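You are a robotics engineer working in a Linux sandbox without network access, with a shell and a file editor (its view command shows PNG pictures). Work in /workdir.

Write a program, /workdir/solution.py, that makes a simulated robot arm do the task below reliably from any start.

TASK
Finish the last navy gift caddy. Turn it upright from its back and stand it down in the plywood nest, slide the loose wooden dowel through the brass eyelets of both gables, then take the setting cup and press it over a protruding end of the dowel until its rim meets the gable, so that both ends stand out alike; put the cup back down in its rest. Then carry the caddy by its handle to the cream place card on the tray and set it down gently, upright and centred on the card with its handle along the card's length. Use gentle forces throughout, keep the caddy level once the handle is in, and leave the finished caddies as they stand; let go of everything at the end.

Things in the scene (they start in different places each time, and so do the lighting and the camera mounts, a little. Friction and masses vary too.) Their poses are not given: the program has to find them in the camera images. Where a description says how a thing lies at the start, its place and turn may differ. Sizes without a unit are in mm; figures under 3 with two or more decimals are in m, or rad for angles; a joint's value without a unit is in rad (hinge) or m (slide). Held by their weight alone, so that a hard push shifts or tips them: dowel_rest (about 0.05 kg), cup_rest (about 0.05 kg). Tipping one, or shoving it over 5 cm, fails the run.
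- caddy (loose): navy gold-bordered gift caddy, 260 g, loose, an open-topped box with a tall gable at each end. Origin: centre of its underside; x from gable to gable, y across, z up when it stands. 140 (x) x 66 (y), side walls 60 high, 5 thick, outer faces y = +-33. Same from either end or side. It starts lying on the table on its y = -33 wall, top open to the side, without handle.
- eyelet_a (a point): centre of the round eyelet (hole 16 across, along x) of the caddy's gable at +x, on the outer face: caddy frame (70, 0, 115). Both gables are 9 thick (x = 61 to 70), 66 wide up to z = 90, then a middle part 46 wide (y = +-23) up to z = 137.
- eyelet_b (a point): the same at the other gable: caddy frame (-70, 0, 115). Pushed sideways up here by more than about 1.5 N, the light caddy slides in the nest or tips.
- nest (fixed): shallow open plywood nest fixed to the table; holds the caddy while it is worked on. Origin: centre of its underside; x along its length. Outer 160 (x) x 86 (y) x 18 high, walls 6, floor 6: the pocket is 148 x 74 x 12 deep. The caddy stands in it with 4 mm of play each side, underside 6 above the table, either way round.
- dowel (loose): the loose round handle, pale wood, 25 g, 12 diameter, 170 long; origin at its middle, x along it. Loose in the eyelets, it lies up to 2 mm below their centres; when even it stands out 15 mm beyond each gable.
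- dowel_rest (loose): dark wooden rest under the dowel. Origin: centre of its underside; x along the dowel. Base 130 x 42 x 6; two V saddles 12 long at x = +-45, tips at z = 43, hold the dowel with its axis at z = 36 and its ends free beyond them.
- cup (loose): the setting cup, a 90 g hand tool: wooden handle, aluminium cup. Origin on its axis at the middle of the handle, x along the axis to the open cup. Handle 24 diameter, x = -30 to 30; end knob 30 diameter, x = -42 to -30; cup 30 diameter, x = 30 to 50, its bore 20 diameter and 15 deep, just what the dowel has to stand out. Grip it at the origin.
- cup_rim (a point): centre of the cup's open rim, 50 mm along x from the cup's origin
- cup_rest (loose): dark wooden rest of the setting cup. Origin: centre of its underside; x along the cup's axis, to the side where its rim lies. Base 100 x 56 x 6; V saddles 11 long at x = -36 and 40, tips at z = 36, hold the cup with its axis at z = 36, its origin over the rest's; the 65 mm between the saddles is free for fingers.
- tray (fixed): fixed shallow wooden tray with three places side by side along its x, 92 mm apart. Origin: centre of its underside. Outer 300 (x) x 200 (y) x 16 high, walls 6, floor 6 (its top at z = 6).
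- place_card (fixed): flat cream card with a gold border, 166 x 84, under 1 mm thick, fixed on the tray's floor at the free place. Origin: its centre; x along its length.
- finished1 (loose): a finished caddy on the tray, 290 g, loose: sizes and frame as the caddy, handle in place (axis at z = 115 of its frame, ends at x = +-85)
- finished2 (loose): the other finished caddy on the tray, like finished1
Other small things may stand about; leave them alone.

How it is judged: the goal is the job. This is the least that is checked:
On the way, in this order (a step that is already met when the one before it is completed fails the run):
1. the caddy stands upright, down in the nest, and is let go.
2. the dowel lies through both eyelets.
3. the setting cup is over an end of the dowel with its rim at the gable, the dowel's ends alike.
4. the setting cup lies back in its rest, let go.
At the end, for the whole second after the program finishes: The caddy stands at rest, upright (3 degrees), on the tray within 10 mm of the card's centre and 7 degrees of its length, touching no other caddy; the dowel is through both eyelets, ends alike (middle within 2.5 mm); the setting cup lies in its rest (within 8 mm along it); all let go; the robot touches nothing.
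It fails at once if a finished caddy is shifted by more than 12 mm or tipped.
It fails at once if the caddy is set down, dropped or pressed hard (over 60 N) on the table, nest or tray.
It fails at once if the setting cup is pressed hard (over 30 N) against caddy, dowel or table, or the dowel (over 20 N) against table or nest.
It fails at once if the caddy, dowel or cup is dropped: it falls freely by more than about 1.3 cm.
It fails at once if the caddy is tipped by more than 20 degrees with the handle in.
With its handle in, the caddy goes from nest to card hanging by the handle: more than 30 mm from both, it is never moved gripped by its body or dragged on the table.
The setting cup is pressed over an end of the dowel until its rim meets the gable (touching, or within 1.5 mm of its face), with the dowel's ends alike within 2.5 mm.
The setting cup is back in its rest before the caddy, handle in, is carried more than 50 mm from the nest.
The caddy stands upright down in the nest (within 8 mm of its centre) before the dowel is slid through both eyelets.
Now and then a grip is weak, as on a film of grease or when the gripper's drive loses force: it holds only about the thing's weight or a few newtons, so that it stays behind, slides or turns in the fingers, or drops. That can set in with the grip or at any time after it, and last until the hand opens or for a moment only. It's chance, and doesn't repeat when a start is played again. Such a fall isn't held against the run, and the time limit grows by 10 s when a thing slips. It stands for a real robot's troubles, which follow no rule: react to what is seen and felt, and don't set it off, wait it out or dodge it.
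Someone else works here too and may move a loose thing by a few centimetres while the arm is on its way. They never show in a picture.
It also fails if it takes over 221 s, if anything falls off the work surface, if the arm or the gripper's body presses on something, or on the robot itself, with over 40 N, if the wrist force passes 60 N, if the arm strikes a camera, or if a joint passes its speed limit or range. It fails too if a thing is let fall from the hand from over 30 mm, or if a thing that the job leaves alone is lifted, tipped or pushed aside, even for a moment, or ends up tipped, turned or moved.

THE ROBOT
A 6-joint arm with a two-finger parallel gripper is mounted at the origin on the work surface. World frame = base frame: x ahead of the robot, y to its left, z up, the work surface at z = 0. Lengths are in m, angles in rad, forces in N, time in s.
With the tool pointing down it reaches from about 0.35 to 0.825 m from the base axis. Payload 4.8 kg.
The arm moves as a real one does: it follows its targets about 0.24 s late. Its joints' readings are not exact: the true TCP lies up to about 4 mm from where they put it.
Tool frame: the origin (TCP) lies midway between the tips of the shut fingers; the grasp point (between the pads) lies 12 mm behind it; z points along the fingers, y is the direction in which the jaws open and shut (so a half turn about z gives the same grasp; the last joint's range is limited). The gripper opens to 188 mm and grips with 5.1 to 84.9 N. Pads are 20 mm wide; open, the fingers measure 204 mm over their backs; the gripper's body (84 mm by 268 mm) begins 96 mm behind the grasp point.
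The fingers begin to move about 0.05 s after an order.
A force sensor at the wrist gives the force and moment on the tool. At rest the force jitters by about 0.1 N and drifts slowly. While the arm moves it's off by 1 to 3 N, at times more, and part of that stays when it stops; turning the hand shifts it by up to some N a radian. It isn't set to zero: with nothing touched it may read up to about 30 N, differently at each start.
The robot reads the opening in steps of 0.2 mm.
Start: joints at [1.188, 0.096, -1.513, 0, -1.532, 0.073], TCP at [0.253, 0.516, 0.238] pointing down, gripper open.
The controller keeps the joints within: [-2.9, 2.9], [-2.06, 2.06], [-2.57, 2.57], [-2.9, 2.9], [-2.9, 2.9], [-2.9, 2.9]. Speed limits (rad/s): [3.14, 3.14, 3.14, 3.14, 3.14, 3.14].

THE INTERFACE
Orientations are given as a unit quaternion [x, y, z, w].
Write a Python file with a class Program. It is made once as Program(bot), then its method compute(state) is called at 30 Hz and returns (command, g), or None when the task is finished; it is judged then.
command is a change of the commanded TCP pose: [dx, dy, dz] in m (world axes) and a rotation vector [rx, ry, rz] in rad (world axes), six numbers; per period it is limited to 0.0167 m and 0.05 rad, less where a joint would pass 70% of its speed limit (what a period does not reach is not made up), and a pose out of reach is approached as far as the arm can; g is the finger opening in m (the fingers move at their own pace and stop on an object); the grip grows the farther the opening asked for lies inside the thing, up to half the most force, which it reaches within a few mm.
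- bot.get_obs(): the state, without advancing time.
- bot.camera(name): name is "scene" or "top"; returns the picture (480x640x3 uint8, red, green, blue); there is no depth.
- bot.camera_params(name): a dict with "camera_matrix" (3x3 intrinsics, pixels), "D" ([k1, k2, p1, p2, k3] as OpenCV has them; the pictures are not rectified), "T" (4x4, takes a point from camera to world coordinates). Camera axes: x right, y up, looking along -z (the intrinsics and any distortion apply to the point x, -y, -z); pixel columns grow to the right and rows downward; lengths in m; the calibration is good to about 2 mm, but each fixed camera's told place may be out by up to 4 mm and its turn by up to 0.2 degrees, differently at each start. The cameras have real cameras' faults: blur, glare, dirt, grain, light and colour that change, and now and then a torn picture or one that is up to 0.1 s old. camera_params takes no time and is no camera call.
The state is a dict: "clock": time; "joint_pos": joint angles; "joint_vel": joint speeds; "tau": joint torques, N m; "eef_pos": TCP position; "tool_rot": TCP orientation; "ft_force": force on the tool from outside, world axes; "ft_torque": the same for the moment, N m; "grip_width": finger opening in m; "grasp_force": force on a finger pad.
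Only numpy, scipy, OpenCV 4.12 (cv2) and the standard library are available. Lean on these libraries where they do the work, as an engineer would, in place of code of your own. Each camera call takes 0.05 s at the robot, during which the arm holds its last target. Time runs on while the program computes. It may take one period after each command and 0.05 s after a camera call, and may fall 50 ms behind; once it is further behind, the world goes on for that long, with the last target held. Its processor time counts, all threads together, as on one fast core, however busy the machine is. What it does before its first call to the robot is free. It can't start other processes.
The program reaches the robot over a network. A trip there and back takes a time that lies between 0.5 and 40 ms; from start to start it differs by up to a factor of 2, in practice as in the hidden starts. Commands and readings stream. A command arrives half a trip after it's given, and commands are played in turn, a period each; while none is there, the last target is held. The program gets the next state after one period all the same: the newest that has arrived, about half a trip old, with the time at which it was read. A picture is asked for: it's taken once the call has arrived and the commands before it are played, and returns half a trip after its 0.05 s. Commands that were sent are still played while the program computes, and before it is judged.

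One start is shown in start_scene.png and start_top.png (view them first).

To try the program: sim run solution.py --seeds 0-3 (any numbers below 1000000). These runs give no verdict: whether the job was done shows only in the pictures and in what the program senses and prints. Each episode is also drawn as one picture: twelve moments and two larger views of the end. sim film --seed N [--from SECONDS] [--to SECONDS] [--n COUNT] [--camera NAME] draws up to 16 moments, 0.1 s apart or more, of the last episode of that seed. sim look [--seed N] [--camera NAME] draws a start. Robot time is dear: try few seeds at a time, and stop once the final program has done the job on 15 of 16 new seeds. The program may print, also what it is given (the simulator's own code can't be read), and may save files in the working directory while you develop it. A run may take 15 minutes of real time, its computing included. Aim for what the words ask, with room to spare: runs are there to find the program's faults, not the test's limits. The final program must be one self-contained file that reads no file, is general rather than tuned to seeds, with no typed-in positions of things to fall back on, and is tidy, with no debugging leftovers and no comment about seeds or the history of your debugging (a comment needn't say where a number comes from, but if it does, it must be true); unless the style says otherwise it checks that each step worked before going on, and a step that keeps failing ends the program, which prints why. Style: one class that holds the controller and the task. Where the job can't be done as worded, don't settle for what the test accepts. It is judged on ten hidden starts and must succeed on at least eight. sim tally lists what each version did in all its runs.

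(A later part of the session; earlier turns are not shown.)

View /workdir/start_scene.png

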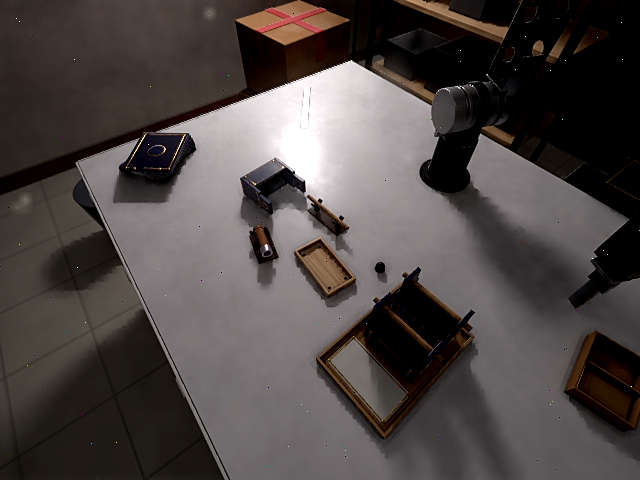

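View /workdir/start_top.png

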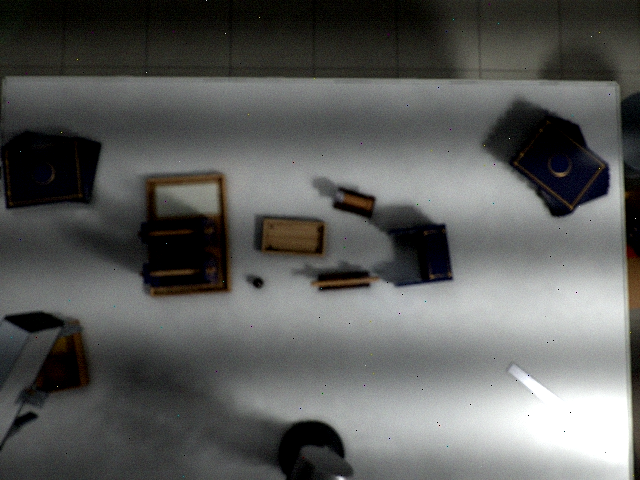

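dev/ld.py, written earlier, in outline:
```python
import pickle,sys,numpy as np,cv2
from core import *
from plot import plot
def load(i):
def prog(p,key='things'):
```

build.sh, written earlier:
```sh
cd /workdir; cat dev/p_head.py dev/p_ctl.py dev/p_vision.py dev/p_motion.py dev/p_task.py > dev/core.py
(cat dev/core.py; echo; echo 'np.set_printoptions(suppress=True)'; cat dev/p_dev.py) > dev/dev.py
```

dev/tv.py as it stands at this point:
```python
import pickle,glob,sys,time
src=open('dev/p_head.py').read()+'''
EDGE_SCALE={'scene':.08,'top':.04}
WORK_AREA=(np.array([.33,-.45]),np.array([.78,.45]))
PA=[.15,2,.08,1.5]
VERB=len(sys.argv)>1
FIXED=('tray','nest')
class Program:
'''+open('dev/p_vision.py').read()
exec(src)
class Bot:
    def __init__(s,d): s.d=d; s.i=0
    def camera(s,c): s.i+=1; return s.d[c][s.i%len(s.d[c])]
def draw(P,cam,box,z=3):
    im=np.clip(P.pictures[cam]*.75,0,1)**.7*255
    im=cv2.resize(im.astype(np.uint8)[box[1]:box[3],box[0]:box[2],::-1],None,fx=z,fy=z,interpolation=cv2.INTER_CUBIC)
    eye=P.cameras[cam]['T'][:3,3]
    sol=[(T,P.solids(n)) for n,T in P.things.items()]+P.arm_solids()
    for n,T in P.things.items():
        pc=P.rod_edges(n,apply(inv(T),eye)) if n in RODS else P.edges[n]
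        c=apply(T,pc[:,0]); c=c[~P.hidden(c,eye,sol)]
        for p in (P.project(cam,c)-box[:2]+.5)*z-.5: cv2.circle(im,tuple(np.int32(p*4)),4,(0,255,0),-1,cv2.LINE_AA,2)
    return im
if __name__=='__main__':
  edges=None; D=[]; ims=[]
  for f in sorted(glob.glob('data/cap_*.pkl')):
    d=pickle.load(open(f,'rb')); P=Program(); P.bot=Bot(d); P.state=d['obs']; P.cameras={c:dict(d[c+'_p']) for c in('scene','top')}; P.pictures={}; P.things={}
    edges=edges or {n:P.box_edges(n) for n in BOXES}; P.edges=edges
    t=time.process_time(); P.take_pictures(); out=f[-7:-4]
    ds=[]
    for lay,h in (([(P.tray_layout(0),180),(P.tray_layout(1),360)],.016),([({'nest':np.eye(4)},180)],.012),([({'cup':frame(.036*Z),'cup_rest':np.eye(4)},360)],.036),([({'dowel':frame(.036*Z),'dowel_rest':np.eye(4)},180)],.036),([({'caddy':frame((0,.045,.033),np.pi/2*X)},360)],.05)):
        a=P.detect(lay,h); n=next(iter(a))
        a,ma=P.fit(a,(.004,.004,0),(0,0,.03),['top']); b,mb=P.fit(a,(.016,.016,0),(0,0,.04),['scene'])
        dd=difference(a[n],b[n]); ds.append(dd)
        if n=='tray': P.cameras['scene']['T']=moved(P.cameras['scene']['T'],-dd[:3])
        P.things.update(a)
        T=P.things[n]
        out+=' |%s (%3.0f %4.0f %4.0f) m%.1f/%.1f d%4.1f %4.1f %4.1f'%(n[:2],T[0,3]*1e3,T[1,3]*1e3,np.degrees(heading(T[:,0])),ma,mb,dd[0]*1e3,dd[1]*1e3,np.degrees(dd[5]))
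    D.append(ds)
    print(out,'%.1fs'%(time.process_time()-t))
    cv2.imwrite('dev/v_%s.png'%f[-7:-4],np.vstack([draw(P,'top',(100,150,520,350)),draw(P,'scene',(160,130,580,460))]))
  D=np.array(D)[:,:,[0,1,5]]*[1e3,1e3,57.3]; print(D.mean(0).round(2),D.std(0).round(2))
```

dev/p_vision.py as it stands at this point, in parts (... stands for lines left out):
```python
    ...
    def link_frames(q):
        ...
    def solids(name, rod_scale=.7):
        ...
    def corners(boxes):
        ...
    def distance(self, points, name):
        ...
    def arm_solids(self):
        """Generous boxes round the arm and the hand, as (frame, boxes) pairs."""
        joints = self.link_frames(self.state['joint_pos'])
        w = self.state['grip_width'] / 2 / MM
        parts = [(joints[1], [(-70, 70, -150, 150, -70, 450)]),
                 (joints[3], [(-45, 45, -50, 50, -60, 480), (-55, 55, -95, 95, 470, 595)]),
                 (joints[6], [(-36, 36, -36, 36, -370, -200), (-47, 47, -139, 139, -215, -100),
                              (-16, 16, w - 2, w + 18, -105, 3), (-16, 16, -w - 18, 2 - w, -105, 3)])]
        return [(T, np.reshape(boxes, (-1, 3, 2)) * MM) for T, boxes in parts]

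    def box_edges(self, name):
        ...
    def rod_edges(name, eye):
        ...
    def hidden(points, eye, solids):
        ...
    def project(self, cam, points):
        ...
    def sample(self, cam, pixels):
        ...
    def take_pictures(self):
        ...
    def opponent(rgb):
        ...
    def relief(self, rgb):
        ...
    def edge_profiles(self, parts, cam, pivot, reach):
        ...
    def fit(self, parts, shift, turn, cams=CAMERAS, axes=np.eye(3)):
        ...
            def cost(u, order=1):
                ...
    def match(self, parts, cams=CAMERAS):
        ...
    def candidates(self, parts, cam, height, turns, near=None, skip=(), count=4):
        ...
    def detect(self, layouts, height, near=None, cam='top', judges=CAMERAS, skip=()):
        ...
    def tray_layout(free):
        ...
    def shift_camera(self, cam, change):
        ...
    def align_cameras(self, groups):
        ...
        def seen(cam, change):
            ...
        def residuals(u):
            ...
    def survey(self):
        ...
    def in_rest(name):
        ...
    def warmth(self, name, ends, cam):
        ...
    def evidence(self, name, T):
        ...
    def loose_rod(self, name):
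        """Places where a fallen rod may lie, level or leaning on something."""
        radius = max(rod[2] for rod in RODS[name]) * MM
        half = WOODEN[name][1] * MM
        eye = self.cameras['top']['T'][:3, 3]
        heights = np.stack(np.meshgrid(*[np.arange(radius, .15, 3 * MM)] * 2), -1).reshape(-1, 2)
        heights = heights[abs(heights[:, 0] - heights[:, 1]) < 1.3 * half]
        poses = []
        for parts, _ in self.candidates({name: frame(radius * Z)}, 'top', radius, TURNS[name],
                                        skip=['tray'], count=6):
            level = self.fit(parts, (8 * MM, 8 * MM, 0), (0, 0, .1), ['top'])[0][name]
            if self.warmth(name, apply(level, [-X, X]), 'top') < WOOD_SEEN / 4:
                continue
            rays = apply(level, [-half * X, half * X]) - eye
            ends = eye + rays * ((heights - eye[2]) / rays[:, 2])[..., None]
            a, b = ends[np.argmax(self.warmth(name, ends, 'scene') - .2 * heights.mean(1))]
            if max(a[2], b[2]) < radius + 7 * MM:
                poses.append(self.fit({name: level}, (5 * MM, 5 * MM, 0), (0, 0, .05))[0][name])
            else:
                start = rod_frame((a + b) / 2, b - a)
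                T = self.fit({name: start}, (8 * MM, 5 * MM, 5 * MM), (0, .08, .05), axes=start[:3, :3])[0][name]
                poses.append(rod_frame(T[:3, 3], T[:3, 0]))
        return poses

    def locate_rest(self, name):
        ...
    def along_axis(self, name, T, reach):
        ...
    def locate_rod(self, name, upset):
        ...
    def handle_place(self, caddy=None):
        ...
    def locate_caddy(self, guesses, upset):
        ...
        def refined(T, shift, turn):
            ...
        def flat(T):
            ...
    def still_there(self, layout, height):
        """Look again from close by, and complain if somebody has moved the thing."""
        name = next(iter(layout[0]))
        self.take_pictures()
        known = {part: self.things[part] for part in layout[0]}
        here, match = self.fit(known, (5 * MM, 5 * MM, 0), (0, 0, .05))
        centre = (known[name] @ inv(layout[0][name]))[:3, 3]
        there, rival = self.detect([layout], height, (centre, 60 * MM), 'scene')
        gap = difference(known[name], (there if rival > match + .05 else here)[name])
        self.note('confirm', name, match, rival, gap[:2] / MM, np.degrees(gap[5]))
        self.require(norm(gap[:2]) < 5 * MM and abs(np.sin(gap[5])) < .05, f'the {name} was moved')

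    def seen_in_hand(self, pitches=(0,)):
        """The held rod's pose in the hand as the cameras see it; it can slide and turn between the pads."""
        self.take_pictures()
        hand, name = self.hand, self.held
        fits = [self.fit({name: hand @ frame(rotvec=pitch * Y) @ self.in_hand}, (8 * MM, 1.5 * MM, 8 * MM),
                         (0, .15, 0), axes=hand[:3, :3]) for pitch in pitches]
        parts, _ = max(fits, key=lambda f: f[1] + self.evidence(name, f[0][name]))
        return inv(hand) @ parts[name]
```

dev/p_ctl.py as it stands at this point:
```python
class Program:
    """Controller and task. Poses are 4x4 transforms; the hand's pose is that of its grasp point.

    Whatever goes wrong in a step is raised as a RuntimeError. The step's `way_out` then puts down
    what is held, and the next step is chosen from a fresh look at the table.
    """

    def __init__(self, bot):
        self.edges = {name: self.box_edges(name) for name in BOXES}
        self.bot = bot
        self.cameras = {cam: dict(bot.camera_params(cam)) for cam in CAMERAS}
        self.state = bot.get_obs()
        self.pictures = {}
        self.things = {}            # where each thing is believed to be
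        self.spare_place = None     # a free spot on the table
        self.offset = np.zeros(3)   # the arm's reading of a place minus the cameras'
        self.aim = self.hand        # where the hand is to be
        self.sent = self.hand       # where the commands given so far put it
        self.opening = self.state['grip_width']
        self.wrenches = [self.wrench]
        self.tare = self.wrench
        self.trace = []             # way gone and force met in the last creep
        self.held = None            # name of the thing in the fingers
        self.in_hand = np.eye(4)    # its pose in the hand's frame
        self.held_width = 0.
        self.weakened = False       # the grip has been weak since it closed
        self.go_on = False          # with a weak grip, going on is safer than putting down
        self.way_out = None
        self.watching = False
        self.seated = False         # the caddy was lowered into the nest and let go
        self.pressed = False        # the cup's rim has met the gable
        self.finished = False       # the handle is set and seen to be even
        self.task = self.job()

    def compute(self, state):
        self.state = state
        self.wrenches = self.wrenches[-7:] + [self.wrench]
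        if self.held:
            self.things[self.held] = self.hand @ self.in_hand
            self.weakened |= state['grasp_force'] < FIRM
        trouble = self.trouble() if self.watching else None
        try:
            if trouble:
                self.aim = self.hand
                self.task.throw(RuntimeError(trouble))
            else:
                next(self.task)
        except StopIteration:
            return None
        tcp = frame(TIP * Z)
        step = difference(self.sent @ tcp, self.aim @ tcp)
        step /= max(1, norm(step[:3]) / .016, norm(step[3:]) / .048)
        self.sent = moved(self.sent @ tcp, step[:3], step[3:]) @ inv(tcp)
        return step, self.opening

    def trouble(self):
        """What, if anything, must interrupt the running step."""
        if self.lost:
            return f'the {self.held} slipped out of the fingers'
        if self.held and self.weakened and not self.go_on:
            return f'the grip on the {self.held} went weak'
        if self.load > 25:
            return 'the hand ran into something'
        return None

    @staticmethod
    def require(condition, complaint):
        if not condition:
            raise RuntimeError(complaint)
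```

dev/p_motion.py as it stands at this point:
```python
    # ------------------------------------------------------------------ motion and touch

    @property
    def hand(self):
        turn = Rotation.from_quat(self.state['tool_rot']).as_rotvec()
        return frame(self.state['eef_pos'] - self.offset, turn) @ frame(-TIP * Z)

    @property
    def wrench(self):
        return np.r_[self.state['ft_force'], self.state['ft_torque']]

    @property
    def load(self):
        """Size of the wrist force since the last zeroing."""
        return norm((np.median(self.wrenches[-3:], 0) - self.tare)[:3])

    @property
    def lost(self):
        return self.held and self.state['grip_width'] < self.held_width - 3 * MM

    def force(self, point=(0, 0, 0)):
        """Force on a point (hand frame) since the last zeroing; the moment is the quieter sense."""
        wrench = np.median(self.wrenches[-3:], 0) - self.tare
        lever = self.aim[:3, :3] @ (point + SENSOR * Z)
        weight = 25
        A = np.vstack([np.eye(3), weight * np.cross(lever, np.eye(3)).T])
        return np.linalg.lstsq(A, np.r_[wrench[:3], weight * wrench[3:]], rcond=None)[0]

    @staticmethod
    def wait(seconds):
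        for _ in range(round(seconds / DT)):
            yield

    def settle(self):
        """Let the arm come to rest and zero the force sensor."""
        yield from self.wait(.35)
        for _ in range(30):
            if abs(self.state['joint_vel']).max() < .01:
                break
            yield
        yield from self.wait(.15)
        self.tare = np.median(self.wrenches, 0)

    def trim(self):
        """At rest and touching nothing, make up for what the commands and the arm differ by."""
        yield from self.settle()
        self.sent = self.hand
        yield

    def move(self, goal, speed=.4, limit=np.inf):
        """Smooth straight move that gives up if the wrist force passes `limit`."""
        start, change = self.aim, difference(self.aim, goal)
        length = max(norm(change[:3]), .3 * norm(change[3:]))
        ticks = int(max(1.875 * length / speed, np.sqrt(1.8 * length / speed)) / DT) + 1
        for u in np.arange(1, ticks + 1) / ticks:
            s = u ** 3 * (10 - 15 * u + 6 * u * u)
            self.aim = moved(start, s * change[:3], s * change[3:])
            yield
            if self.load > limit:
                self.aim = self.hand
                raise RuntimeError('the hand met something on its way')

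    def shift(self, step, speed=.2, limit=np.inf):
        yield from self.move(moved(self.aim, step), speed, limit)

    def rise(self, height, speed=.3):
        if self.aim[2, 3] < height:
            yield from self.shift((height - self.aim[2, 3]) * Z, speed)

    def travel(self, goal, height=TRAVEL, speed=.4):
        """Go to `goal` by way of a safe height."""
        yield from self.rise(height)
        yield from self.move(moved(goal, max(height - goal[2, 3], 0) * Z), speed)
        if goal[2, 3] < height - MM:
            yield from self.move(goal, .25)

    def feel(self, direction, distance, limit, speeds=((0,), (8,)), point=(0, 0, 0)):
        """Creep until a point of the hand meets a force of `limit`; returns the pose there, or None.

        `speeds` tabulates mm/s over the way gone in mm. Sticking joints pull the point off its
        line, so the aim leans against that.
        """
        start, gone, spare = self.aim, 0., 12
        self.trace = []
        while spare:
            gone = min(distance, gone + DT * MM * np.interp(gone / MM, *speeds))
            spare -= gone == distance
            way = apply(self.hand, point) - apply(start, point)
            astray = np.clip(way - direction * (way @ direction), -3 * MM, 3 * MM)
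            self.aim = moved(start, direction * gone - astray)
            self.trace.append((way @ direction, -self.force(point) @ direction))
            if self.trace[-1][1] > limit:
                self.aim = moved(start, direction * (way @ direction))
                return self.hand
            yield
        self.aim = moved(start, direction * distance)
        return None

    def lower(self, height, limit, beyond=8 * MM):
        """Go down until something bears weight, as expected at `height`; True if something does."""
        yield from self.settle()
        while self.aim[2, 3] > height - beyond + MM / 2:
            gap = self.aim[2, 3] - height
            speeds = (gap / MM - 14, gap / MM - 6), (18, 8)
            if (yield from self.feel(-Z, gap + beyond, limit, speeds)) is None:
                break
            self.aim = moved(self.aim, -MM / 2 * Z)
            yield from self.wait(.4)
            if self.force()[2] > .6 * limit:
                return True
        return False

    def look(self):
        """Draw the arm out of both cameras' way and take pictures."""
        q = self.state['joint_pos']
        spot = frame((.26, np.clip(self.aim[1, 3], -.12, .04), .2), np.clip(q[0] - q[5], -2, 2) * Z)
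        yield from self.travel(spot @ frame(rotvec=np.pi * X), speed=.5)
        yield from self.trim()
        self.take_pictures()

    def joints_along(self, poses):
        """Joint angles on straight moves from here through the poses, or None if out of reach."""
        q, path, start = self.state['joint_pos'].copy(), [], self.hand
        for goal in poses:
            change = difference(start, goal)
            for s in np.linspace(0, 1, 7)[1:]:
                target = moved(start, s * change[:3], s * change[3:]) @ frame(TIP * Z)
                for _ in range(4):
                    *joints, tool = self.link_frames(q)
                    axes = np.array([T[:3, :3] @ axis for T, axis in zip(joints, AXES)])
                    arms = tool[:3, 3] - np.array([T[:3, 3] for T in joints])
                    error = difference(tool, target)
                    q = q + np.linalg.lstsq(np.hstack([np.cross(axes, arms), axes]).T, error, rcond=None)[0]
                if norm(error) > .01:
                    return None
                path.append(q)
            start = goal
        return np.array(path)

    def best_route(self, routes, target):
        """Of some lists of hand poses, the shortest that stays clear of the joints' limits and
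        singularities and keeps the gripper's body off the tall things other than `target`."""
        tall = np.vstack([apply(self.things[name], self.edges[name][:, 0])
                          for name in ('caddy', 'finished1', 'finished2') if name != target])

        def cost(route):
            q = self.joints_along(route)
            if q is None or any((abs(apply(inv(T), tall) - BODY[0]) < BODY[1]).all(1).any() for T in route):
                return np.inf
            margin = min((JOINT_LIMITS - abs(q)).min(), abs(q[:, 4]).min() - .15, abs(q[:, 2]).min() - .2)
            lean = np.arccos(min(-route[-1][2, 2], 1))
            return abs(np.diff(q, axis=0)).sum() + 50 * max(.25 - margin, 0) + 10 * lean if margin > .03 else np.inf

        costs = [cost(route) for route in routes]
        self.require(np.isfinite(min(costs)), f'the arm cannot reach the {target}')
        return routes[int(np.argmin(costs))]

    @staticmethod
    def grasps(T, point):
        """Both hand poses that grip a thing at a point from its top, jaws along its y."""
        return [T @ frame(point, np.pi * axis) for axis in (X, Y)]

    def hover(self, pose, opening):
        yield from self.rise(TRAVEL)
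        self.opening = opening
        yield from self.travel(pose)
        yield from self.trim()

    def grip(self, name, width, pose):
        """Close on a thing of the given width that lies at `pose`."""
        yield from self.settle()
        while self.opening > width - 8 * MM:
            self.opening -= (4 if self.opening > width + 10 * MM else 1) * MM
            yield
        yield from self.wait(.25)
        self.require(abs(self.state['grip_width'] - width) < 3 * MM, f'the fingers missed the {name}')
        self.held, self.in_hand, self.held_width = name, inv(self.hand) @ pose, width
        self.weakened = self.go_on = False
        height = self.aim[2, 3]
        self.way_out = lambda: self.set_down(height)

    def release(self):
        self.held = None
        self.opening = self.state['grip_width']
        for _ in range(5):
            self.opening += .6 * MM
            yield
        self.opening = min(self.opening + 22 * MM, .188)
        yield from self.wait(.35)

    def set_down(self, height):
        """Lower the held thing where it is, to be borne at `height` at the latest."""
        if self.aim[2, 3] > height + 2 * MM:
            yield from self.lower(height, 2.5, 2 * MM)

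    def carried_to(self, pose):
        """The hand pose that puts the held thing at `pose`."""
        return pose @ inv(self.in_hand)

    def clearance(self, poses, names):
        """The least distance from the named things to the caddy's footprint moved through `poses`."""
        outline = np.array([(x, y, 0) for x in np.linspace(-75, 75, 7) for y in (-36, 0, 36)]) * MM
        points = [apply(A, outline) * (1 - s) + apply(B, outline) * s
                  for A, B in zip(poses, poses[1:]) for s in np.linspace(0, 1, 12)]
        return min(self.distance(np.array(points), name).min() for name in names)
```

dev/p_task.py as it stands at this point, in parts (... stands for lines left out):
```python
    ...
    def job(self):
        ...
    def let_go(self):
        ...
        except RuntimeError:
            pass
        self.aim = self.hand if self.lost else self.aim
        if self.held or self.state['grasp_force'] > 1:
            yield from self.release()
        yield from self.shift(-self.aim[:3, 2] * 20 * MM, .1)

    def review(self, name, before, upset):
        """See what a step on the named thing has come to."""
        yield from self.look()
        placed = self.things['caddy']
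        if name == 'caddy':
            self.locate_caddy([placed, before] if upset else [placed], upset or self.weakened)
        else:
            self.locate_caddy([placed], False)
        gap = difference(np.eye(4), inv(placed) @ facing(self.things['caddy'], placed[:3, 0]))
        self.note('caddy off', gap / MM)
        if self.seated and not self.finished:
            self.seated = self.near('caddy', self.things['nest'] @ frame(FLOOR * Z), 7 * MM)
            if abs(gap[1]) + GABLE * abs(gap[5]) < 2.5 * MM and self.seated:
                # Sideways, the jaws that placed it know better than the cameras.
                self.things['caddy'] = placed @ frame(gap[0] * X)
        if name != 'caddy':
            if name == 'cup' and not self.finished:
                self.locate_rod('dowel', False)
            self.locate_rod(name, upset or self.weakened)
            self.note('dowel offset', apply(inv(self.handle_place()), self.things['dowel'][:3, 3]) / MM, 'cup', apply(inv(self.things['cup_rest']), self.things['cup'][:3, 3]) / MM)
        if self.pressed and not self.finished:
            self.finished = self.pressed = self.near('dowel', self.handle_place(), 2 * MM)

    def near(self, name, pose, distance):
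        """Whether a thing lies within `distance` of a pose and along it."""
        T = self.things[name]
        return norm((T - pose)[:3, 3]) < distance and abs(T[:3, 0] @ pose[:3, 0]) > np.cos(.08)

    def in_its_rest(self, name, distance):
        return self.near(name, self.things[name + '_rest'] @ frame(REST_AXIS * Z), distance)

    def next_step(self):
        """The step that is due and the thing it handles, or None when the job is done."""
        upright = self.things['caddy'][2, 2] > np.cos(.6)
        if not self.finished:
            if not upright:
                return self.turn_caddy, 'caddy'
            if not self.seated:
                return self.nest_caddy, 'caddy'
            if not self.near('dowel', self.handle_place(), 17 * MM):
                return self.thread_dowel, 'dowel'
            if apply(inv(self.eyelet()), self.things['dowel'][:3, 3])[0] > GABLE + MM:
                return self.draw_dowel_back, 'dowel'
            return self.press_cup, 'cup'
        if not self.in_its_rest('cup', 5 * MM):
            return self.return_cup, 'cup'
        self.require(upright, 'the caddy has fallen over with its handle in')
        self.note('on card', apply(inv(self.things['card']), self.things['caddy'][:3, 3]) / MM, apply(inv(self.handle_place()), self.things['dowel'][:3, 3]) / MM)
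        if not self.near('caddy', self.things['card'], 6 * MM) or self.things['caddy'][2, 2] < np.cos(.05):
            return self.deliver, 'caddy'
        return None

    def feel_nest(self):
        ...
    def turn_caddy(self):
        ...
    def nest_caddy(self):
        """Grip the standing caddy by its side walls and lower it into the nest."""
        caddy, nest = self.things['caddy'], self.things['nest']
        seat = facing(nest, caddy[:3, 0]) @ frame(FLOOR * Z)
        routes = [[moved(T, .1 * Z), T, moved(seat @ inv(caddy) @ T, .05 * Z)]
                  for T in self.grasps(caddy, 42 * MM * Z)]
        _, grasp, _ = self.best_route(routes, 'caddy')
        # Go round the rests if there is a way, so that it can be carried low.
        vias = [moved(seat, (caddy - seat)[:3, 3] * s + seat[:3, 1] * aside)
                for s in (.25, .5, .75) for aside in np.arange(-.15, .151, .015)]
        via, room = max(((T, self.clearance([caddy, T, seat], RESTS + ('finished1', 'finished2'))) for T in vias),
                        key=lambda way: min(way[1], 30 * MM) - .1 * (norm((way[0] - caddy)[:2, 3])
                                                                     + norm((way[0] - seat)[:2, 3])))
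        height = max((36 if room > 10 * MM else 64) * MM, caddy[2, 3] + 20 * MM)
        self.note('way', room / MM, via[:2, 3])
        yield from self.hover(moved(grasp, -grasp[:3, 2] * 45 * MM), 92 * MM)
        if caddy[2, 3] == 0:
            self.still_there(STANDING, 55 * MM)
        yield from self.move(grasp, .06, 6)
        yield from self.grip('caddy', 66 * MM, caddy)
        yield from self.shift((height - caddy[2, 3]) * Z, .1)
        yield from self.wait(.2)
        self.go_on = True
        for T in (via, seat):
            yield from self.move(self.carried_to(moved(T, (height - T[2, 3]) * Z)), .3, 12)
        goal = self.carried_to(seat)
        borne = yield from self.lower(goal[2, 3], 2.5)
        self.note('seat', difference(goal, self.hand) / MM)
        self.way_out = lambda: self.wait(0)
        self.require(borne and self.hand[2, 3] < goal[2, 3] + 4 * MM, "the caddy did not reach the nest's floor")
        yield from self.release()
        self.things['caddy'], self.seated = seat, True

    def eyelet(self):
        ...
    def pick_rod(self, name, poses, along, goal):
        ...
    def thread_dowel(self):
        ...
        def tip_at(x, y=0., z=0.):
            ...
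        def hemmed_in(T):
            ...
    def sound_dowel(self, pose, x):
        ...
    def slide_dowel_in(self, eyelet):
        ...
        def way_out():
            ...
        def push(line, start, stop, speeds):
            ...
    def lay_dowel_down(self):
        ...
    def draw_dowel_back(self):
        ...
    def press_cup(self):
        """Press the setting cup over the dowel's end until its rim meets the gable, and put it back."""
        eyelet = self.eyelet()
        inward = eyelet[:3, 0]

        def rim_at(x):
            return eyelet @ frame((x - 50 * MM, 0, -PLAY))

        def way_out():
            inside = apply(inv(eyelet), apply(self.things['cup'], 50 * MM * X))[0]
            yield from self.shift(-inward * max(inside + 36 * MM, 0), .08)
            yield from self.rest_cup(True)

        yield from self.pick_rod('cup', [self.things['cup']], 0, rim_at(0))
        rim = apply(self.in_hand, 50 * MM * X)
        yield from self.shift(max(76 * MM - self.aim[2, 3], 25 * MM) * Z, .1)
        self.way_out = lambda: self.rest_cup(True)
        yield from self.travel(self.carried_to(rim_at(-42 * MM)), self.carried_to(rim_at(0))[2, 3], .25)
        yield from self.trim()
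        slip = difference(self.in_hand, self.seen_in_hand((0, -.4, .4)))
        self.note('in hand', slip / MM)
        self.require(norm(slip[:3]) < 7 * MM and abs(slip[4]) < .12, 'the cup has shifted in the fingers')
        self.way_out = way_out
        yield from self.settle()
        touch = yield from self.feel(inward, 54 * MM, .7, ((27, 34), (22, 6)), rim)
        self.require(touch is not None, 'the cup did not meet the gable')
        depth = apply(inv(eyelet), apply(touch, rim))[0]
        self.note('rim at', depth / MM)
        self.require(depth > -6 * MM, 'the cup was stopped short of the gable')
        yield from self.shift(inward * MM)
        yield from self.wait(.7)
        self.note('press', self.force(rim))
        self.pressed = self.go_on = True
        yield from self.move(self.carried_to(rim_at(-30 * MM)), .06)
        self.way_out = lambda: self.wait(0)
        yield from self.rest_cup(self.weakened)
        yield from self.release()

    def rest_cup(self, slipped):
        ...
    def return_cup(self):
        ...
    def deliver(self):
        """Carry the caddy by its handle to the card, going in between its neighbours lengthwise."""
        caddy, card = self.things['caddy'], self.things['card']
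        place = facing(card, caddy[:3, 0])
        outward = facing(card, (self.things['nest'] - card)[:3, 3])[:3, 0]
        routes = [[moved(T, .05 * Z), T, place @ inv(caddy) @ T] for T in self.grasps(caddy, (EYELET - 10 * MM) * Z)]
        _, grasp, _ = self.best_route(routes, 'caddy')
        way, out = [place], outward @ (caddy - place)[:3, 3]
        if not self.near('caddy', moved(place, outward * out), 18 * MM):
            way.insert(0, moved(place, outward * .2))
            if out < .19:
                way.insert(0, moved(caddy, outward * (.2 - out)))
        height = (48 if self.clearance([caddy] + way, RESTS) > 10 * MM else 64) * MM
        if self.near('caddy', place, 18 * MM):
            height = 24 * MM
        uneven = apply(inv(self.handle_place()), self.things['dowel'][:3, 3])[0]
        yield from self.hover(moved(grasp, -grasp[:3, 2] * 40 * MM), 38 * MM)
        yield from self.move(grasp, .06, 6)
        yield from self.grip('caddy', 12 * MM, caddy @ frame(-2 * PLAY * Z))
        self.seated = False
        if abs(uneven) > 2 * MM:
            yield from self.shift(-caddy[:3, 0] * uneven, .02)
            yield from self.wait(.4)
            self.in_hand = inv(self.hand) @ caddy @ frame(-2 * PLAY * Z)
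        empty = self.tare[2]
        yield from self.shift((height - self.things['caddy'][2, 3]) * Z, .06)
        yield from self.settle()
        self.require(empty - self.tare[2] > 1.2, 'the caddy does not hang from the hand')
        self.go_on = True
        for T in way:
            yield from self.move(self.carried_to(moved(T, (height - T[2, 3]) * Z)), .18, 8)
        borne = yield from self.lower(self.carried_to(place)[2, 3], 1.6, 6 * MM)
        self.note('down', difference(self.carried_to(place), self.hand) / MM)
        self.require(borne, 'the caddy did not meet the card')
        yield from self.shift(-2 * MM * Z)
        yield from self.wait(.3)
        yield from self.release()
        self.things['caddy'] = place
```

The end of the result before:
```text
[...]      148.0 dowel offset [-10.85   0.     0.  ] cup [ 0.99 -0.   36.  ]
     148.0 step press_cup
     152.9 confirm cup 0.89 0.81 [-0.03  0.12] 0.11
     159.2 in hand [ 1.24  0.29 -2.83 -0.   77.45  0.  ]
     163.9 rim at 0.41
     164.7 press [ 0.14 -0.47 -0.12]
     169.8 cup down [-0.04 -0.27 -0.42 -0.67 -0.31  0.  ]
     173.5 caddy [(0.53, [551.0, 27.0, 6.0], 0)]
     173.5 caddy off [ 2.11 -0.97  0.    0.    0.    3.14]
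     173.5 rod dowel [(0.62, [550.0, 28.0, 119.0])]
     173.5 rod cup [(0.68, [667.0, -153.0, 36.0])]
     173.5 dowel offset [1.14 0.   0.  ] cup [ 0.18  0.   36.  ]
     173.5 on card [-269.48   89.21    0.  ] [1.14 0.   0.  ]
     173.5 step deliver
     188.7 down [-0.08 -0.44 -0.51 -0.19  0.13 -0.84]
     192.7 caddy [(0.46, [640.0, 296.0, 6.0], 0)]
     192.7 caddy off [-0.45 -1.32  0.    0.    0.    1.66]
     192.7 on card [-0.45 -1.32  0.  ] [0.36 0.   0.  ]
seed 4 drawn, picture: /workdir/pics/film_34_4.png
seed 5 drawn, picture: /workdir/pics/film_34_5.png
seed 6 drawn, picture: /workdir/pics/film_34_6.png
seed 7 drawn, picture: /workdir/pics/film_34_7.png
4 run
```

```bash
cd /workdir/dev; cat > a4.py <<'E'
from ld import *
rows=[]
for i,t in (('45045',97.6),('37733',123),('188479',97),('85172',108.8)):
    log,pics=load(i); p=min(pics,key=lambda p:abs(p['state']['clock']-t)); P=prog(p,'before')
    T=P.things['cup']; r=[]
    for cam in CAMERAS:
        c=P.project(cam,T[:3,3]).astype(int); box=(c[0]-40,c[1]-35,c[0]+40,c[1]+35)
        r+= [draw(P,cam,box,5,False),draw(P,cam,box,5)]
    rows.append(np.hstack(r))
    hand=min(log,key=lambda l:abs(l['clock']-t))['hand']
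    for pitch in (0,-.4,.4):
        f,m=P.fit({'cup':hand@frame(rotvec=pitch*Y)@inv(hand)@T},(.008,.0015,.008),(0,.15,0),axes=hand[:3,:3])
        print(i,pitch,round(m,2),round(P.evidence('cup',f['cup']),2),(difference(inv(hand)@T,inv(hand)@f['cup'])*1e3).round(1),round(P.match({'cup':T}),2))
cv2.imwrite('p.png',np.vstack(rows))
E
python3 a4.py
```

View /workdir/dev/p.png

View /workdir/pics/film_34_6.png

```text
45045 0 1.28 0.15 [ 1.4  0.3 -3.   0.  80.7  0. ] 1.12
45045 -0.4 1.06 0.1 [   1.     0.     4.8    0.  -132.7   -0. ] 1.12
45045 0.4 1.3 0.16 [  1.1   0.5  -7.1  -0.  197.7  -0. ] 1.12
37733 0 1.03 0.22 [ 3.8  0.1  0.4  0.  23.6  0. ] 0.84
37733 -0.4 0.97 0.2 [   2.6   -0.4    3.1    0.  -105.2   -0. ] 0.84
37733 0.4 1.07 0.2 [  3.4   0.6  -7.2  -0.  269.9  -0. ] 0.84
188479 0 1.09 0.15 [ -1.5  -0.2   0.    0.  -18.7   0. ] 1.05
188479 -0.4 1.05 0.16 [  -1.3   -0.5   -7.     0.  -216.6    0. ] 1.05
188479 0.4 0.96 0.14 [-0.000e+00 -1.000e-01  3.900e+00 -0.000e+00  1.184e+02  0.000e+00] 1.05
85172 0 0.76 0.2 [ 3.7 -0.3  0.1 -0.  47.   0. ] 0.61
85172 -0.4 0.49 0.28 [ 6.500e+00  1.000e-01 -4.900e+00  0.000e+00 -3.068e+02  0.000e+00] 0.61
85172 0.4 0.52 0.13 [-10.5   1.6  -2.9  -0.  409.1   0. ] 0.61
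```

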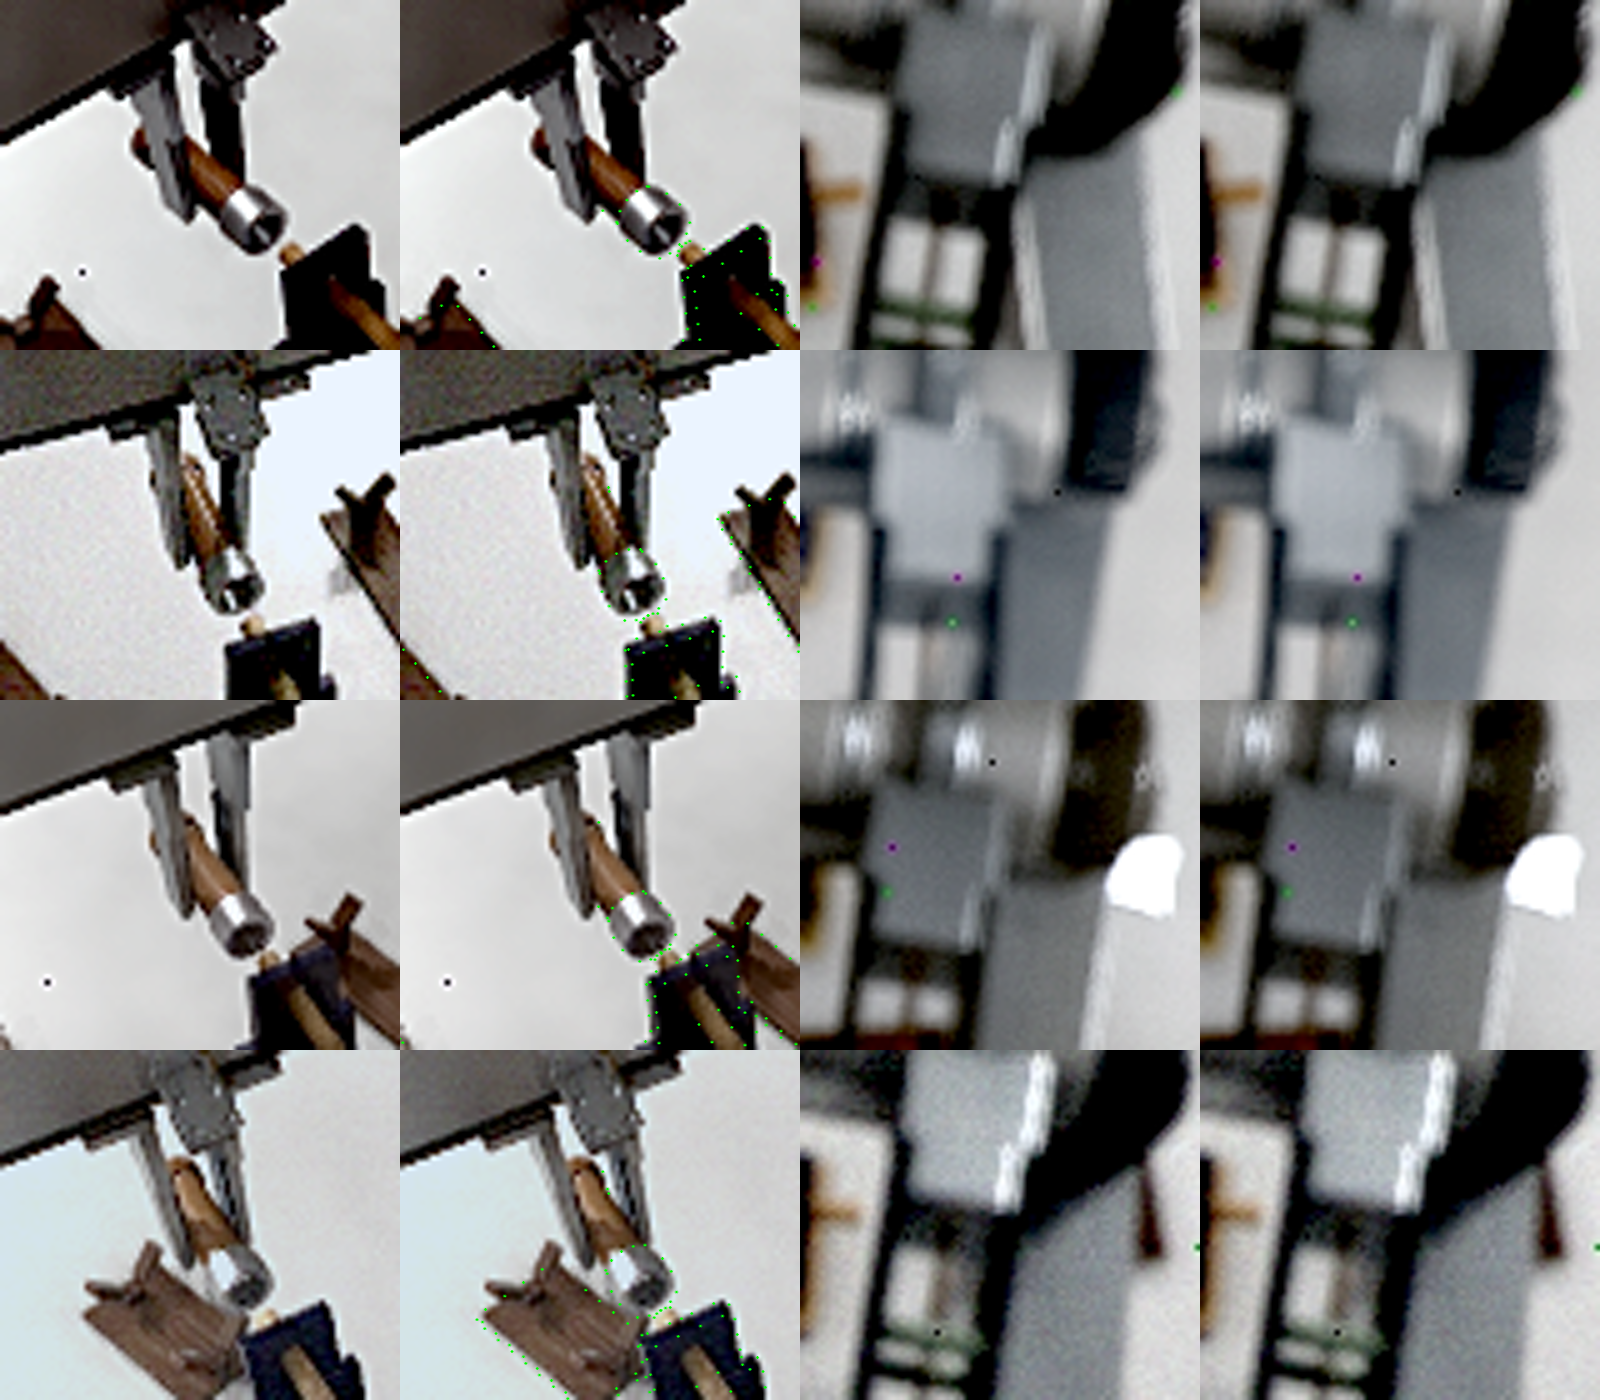

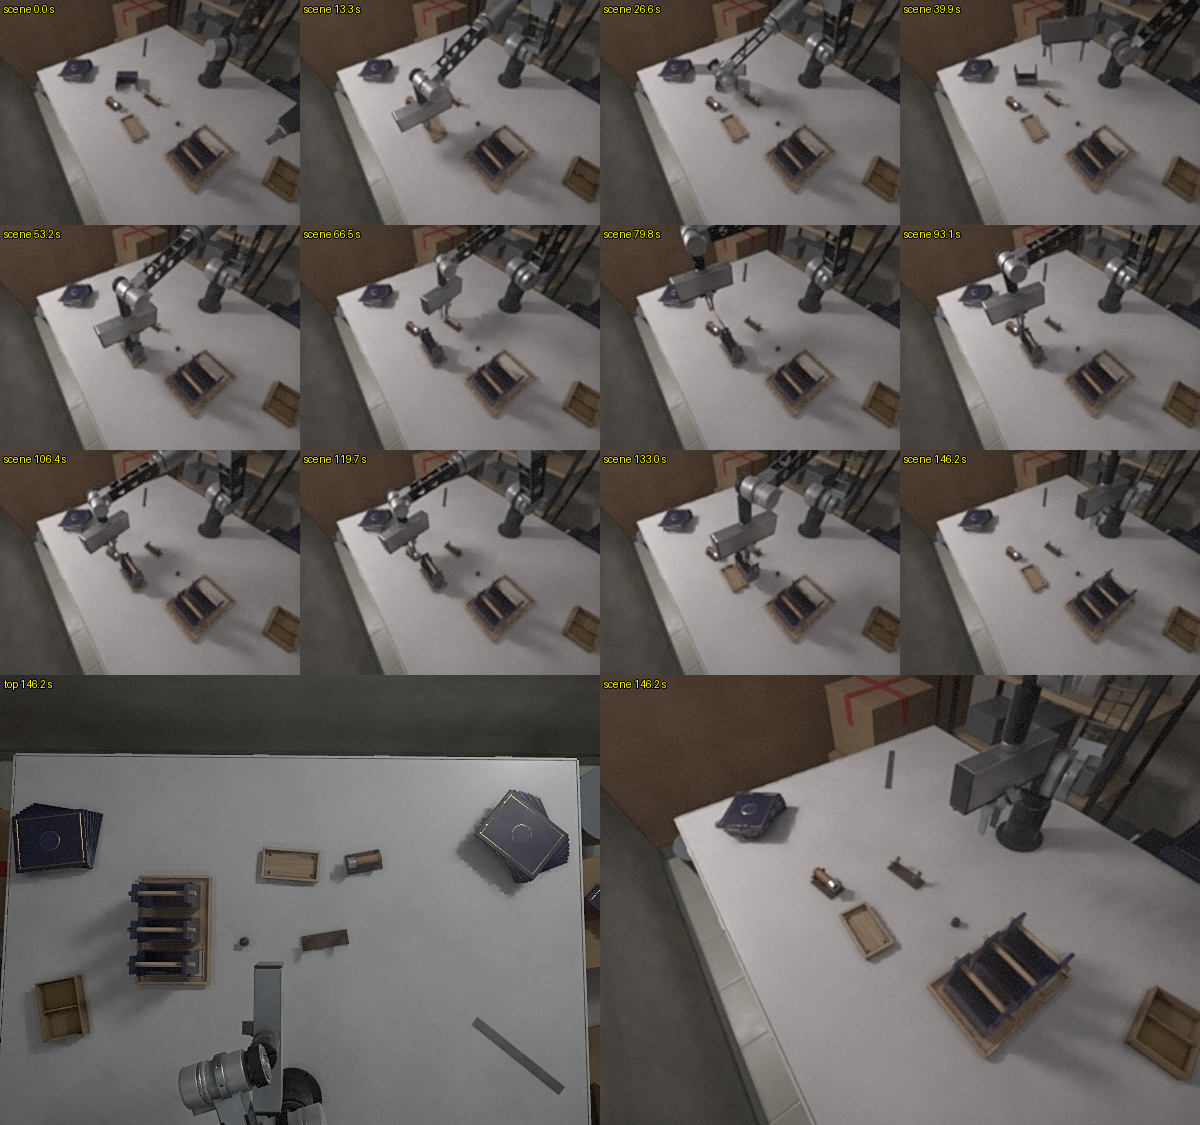

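```bash
cd /workdir; cat > dev/ed.py <<'E'
def ed(f,*pairs):
    s=open('/workdir/dev/'+f).read()
    for a,b in zip(pairs[::2],pairs[1::2]):
        assert s.count(a)==1,(s.count(a),a)
        s=s.replace(a,b)
    open('/workdir/dev/'+f,'w').write(s)
E
python3 - <<'E'
import sys; sys.path.insert(0,'/workdir/dev')
from ed import ed
ed('p_vision.py',
"(-16, 16, w - 2, w + 18, -105, 3), (-16, 16, -w - 18, 2 - w, -105, 3)])]",
"(-12, 12, w, w + 12, -105, 1), (-12, 12, -w - 12, -w, -105, 1)])]",
'''        fits = [self.fit({name: hand @ frame(rotvec=pitch * Y) @ self.in_hand}, (8 * MM, 1.5 * MM, 8 * MM),
                         (0, .15, 0), axes=hand[:3, :3]) for pitch in pitches]
        parts, _ = max(fits, key=lambda f: f[1] + self.evidence(name, f[0][name]))
        return inv(hand) @ parts[name]
''','''        options = []
        for pitch in pitches:
            parts, match = self.fit({name: hand @ frame(rotvec=pitch * Y) @ self.in_hand},
                                    (8 * MM, 1.5 * MM, 8 * MM), (0, .15, 0), axes=hand[:3, :3])
            seen = inv(hand) @ parts[name]
            doubt = .5 * min(abs(difference(self.in_hand, seen)[4]), .25)
            options.append((match + self.evidence(name, parts[name]) - doubt, seen))
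        return max(options, key=lambda option: option[0])[1]
''',
"def seen_in_hand(self, pitches=(0,)):","def seen_in_hand(self, pitches):",
"        return poses\n","        return [T for T in poses if self.distance(T[:3, 3], 'tray') > 0]\n",
'''        self.require(norm(gap[:2]) < 5 * MM and abs(np.sin(gap[5])) < .05, f'the {name} was moved')
''','''        if norm(gap[:2]) > 5 * MM or abs(np.sin(gap[5])) > .05:
            self.alarms[name] += 1
            # If the clear view keeps contradicting this half-hidden one, the clear view is right.
            self.require(self.alarms[name] > 2, f'the {name} was moved')
''')
ed('p_ctl.py',"        self.way_out = None\n","        self.alarms = Counter()     # how often each thing has seemed to be moved\n        self.way_out = None\n")
ed('p_motion.py','''        while self.opening > width - 8 * MM:
            self.opening -= (4 if self.opening > width + 10 * MM else 1) * MM
            yield
        yield from self.wait(.25)
        self.require(abs(self.state['grip_width'] - width) < 3 * MM, f'the fingers missed the {name}')
''','''        for _ in range(3):
            while self.opening > width - 8 * MM:
                self.opening -= (4 if self.opening > width + 10 * MM else 1) * MM
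                yield
            yield from self.wait(.25)
            self.require(abs(self.state['grip_width'] - width) < 3 * MM, f'the fingers missed the {name}')
            if self.state['grasp_force'] > FIRM:
                break
            self.note('regrip', self.state['grasp_force'])
            yield from self.release()
        else:
            raise RuntimeError(f'the grip on the {name} stays weak')
''')
ed('p_task.py',
'''        slip = difference(self.in_hand, self.seen_in_hand((0, -.4, .4)))
        self.note('in hand', slip / MM)
        self.require(norm(slip[:3]) < 7 * MM and abs(slip[4]) < .12, 'the cup has shifted in the fingers')
''','''        slip = apply(self.seen_in_hand((0, -.4, .4)), 50 * MM * X) - rim
        self.note('in hand', slip / MM)
        self.require(norm(slip) < 8 * MM, 'the cup has shifted in the fingers')
''',
"        yield from self.shift(inward * MM)\n","        yield from self.shift(inward * max(MM, 1.5 * MM - depth), .02)\n",
"height = max((36 if room > 10 * MM else 64) * MM, caddy[2, 3] + 20 * MM)","height = (54 if room > 10 * MM else 80) * MM",
"(48 if self.clearance([caddy] + way, RESTS) > 10 * MM else 64) * MM","(54 if self.clearance([caddy] + way, RESTS) > 10 * MM else 74) * MM",
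'''        if not self.near('caddy', self.things['card'], 6 * MM) or self.things['caddy'][2, 2] < np.cos(.05):
            return self.deliver, 'caddy'
        return None
''','''        done = (self.near('caddy', self.things['card'], 6 * MM) and self.things['caddy'][2, 2] > np.cos(.05)
                and self.near('dowel', self.handle_place(), 2 * MM))
        return None if done else (self.deliver, 'caddy')
''')
s=open('/workdir/dev/p_task.py').read()
a=s.index("    def review("); b=s.index("    def near(")
s=s[:a]+'''    def review(self, name, before, upset):
        """See what a step on the named thing has come to, looking again if something is not found."""
        believed = dict(self.things)
        upset = upset or self.weakened
        self.weakened = False
        for attempt in range(3):
            yield from self.look()
            try:
                self.locate_all(name if upset else None, before)
                return
            except RuntimeError:
                self.things = dict(believed)
                if attempt == 2:
                    raise

    def locate_all(self, upset, before):
        """Update the loose things and the job's progress; the thing named `upset` was at `before`."""
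        placed = self.things['caddy']
        self.locate_caddy([placed, before] if upset == 'caddy' else [placed], upset == 'caddy')
        gap = difference(np.eye(4), inv(placed) @ facing(self.things['caddy'], placed[:3, 0]))
        self.note('caddy off', gap / MM)
        if not self.finished:
            self.seated &= self.near('caddy', self.things['nest'] @ frame(FLOOR * Z), 8 * MM)
            if self.seated and abs(gap[1]) + GABLE * abs(gap[5]) < 3 * MM:
                # Sideways, the jaws that placed it know better than the cameras.
                self.things['caddy'] = placed @ frame(gap[0] * X)
            self.locate_rod('dowel', upset == 'dowel')
            self.finished = self.pressed = self.pressed and self.near('dowel', self.handle_place(), 2 * MM)
        self.locate_rod('cup', upset == 'cup')
        self.note('dowel offset', apply(inv(self.handle_place()), self.things['dowel'][:3, 3]) / MM, 'cup', apply(inv(self.things['cup_rest']), self.things['cup'][:3, 3]) / MM)

'''+s[b:]
open('/workdir/dev/p_task.py','w').write(s)
E
cat > dev/run.sh <<'E'
cd /workdir; sh dev/build.sh; sim run dev/dev.py --seeds $1 > dev/log_$1.txt; grep -E '^seed.*(ran|stopped)|peaks|TROUBLE|Stopped|regrip|Error|Traceback|push False|id |in hand|high|rim at|File' dev/log_$1.txt | sed 's/peaks (.*limit)//'; grep -B1 -E '^seed|run$' dev/log_$1.txt | grep 'on card'
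E
sh dev/run.sh 8-15
```

```text
seed 8: ran (176.28 s, 9.6 s of it while the program computed)
  : {'wrist_N': 48.17, 'joint_speed': 0.53}; upsets: ['caddy was moved 16 mm at 21.9 s']
    id 2930
      23.6 TROUBLE the caddy was moved
      37.5 regrip 8.14
      79.2 TROUBLE the grip on the dowel went weak
     104.2 in hand [ 0.85 -0.01  1.74  0.    2.57  0.  ]
     107.4 high -0.54 [0.04 0.37 1.29]
     111.8 high -0.05 [-0.05  2.79  0.32]
     139.0 in hand [ 1.35  0.46 -0.1 ]
     143.6 rim at 0.37
seed 9: ran (149.59 s, 9.53 s of it while the program computed)
  : {'wrist_N': 10.85, 'joint_speed': 0.54}; upsets: ['caddy was moved 22 mm at 23.4 s']
    id 84321
      25.2 TROUBLE the caddy was moved
      39.5 regrip 11.01
      84.5 in hand [ 1.58 -0.9  -0.17  0.    8.41 -0.  ]
      87.7 high -0.52 [0.08 0.57 0.96]
     113.5 in hand [2.1  0.03 0.59]
     118.0 rim at 1.85
seed 10: ran (161.66 s, 8.17 s of it while the program computed)
  : {'wrist_N': 10.99, 'joint_speed': 0.5}
    id 53555
      32.9 TROUBLE the grip on the caddy went weak
      68.6 regrip 12.18
      88.8 regrip 1.91
      93.4 in hand [ 0.95 -0.72 -2.11  0.   14.5   0.  ]
      96.8 high -0.9 [-0.09  0.29  2.2 ]
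     122.8 in hand [-0.3   0.47 -0.63]
     126.8 rim at -0.64
seed 11: ran (142.19 s, 6.7 s of it while the program computed)
  : {'wrist_N': 11.3, 'joint_speed': 0.4}
    id 126064
      73.2 in hand [ 2.92 -1.51 -2.53  0.   16.85 -0.  ]
      76.6 high -1.42 [-0.02  0.23  2.96]
      99.4 regrip 4.59
     104.6 in hand [3.17 0.2  0.71]
     109.6 rim at 2.97
seed 12: stopped at 221.01 s: out of time (221.01 s, 8.45 s of it while the program computed)
  : {'wrist_N': 10.54, 'joint_speed': 0.48}
    id 64469
      67.6 regrip 0.65
      72.4 in hand [  0.95   0.07  -0.25  -0.   -18.58  -0.  ]
      75.7 high -3.33 [0.16 0.08 3.76]
      79.9 high -0.55 [-0.02  4.82  0.14]
      85.6 push False [9.49 0.72]
      88.4 push False [10.02  0.73]
      96.7 push False [5.2  0.71]
      98.8 push False [0.35 0.84]
     101.3 push False [4.92 1.07]
     103.5 push False [1.69 0.82]
     106.2 push False [7.3  0.74]
     108.6 push False [-0.17  0.76]
     110.9 push False [2.77 0.71]
     113.3 push False [0.41 0.8 ]
     113.9 TROUBLE the dowel does not enter the second eyelet
     142.1 in hand [  3.45  -2.36   2.56  -0.   -11.79   0.  ]
     145.2 high -1.05 [0.01 0.47 1.4 ]
     148.2 high -11.0 [0.2  0.37 1.45]
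     154.0 push False [10.39  0.79]
     175.7 TROUBLE the hand met something on its way
     193.2 in hand [  1.79  -0.03  -1.68   0.   -56.13  -0.  ]
     197.9 high 4.47 [-0.03  0.24  3.01]
     202.4 high 0.17 [0.02 1.51 0.51]
seed 13: stopped at 231.01 s: out of time (231.01 s, 10.46 s of it while the program computed)
  : {'wrist_N': 32.87, 'joint_speed': 0.42}; upsets: ['caddy was moved 32 mm at 21.8 s']
    id 39313
      23.8 TROUBLE the caddy was moved
      58.5 TROUBLE the grip on the caddy went weak
      96.5 in hand [ 1.86  0.12 -0.5  -0.    1.07  0.  ]
      99.6 high -3.82 [0.1  0.1  3.98]
     104.0 high -0.6 [0.03 1.28 0.52]
     109.9 push False [11.46  0.9 ]
     113.3 push False [14.31  0.72]
     121.5 push False [4.07 0.79]
     124.3 push False [8.8 0.7]
     127.0 push False [6.94 0.81]
     129.7 push False [5.9  0.81]
     132.6 push False [7.28 0.71]
     135.3 push False [3.71 0.72]
     137.7 push False [5.17 0.8 ]
     139.9 push False [2.24 0.8 ]
     140.4 TROUBLE the dowel does not enter the second eyelet
     168.9 in hand [  1.04  -0.1    1.57  -0.   -11.01  -0.  ]
     172.6 high 0.02 [-0.21  0.32  2.69]
     177.1 high 0.28 [0.06 2.27 0.33]
     203.8 in hand [-0.74 -0.   -1.04]
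     208.5 rim at 0.38
seed 14: stopped at 231.01 s: out of time (231.01 s, 12.41 s of it while the program computed)
  : {'wrist_N': 14.63, 'joint_speed': 0.59}
    id 104060
      46.1 TROUBLE the caddy was moved
      54.3 TROUBLE the caddy was moved
      75.3 TROUBLE the caddy did not reach the nest's floor
     106.7 in hand [ 1.53 -0.85  0.04 -0.    5.81 -0.  ]
     108.2 high -15.26 [-0.02  0.39  1.79]
     112.5 high -0.53 [-0.02  3.15  0.35]
     118.7 push False [13.43  1.15]
     122.0 push False [13.32  1.09]
     125.4 push False [13.3   0.86]
     128.7 push False [13.33  1.12]
     132.0 push False [13.31  0.97]
     135.3 push False [13.4   1.12]
     138.7 push False [13.3   0.99]
     142.0 push False [13.34  1.12]
     145.4 push False [13.31  0.94]
     145.9 TROUBLE the dowel does not enter the first eyelet
     172.5 in hand [ 4.48 -0.89 -0.7  -0.   -7.97 -0.  ]
     176.1 high -0.37 [-0.16  0.32  2.48]
     180.5 high 0.06 [-0.05  2.83  0.32]
     207.9 in hand [4.66 0.49 2.85]
     212.9 rim at 3.39
seed 15: ran (135.67 s, 6.69 s of it while the program computed)
  : {'wrist_N': 11.69, 'joint_speed': 0.44}
    id 37773
      69.4 in hand [-1.69  0.05 -0.19 -0.    6.88 -0.  ]
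      72.7 high -0.89 [0.02 0.32 1.98]
      98.6 in hand [-0.5  -0.45  0.47]
     103.8 rim at 5.55
     174.4 on card [0.22 2.14 0.  ] [-0.57  0.    0.  ]
     146.5 on card [ 0.44 -0.64  0.  ] [-0.75  0.    0.  ]
     159.8 on card [-0.89  1.37  0.  ] [-0.63  0.    0.  ]
     140.3 on card [-0.42 -0.6   0.  ] [-0.69  0.    0.  ]
     133.7 on card [0.   0.96 0.  ] [-0.82  0.    0.  ]
```

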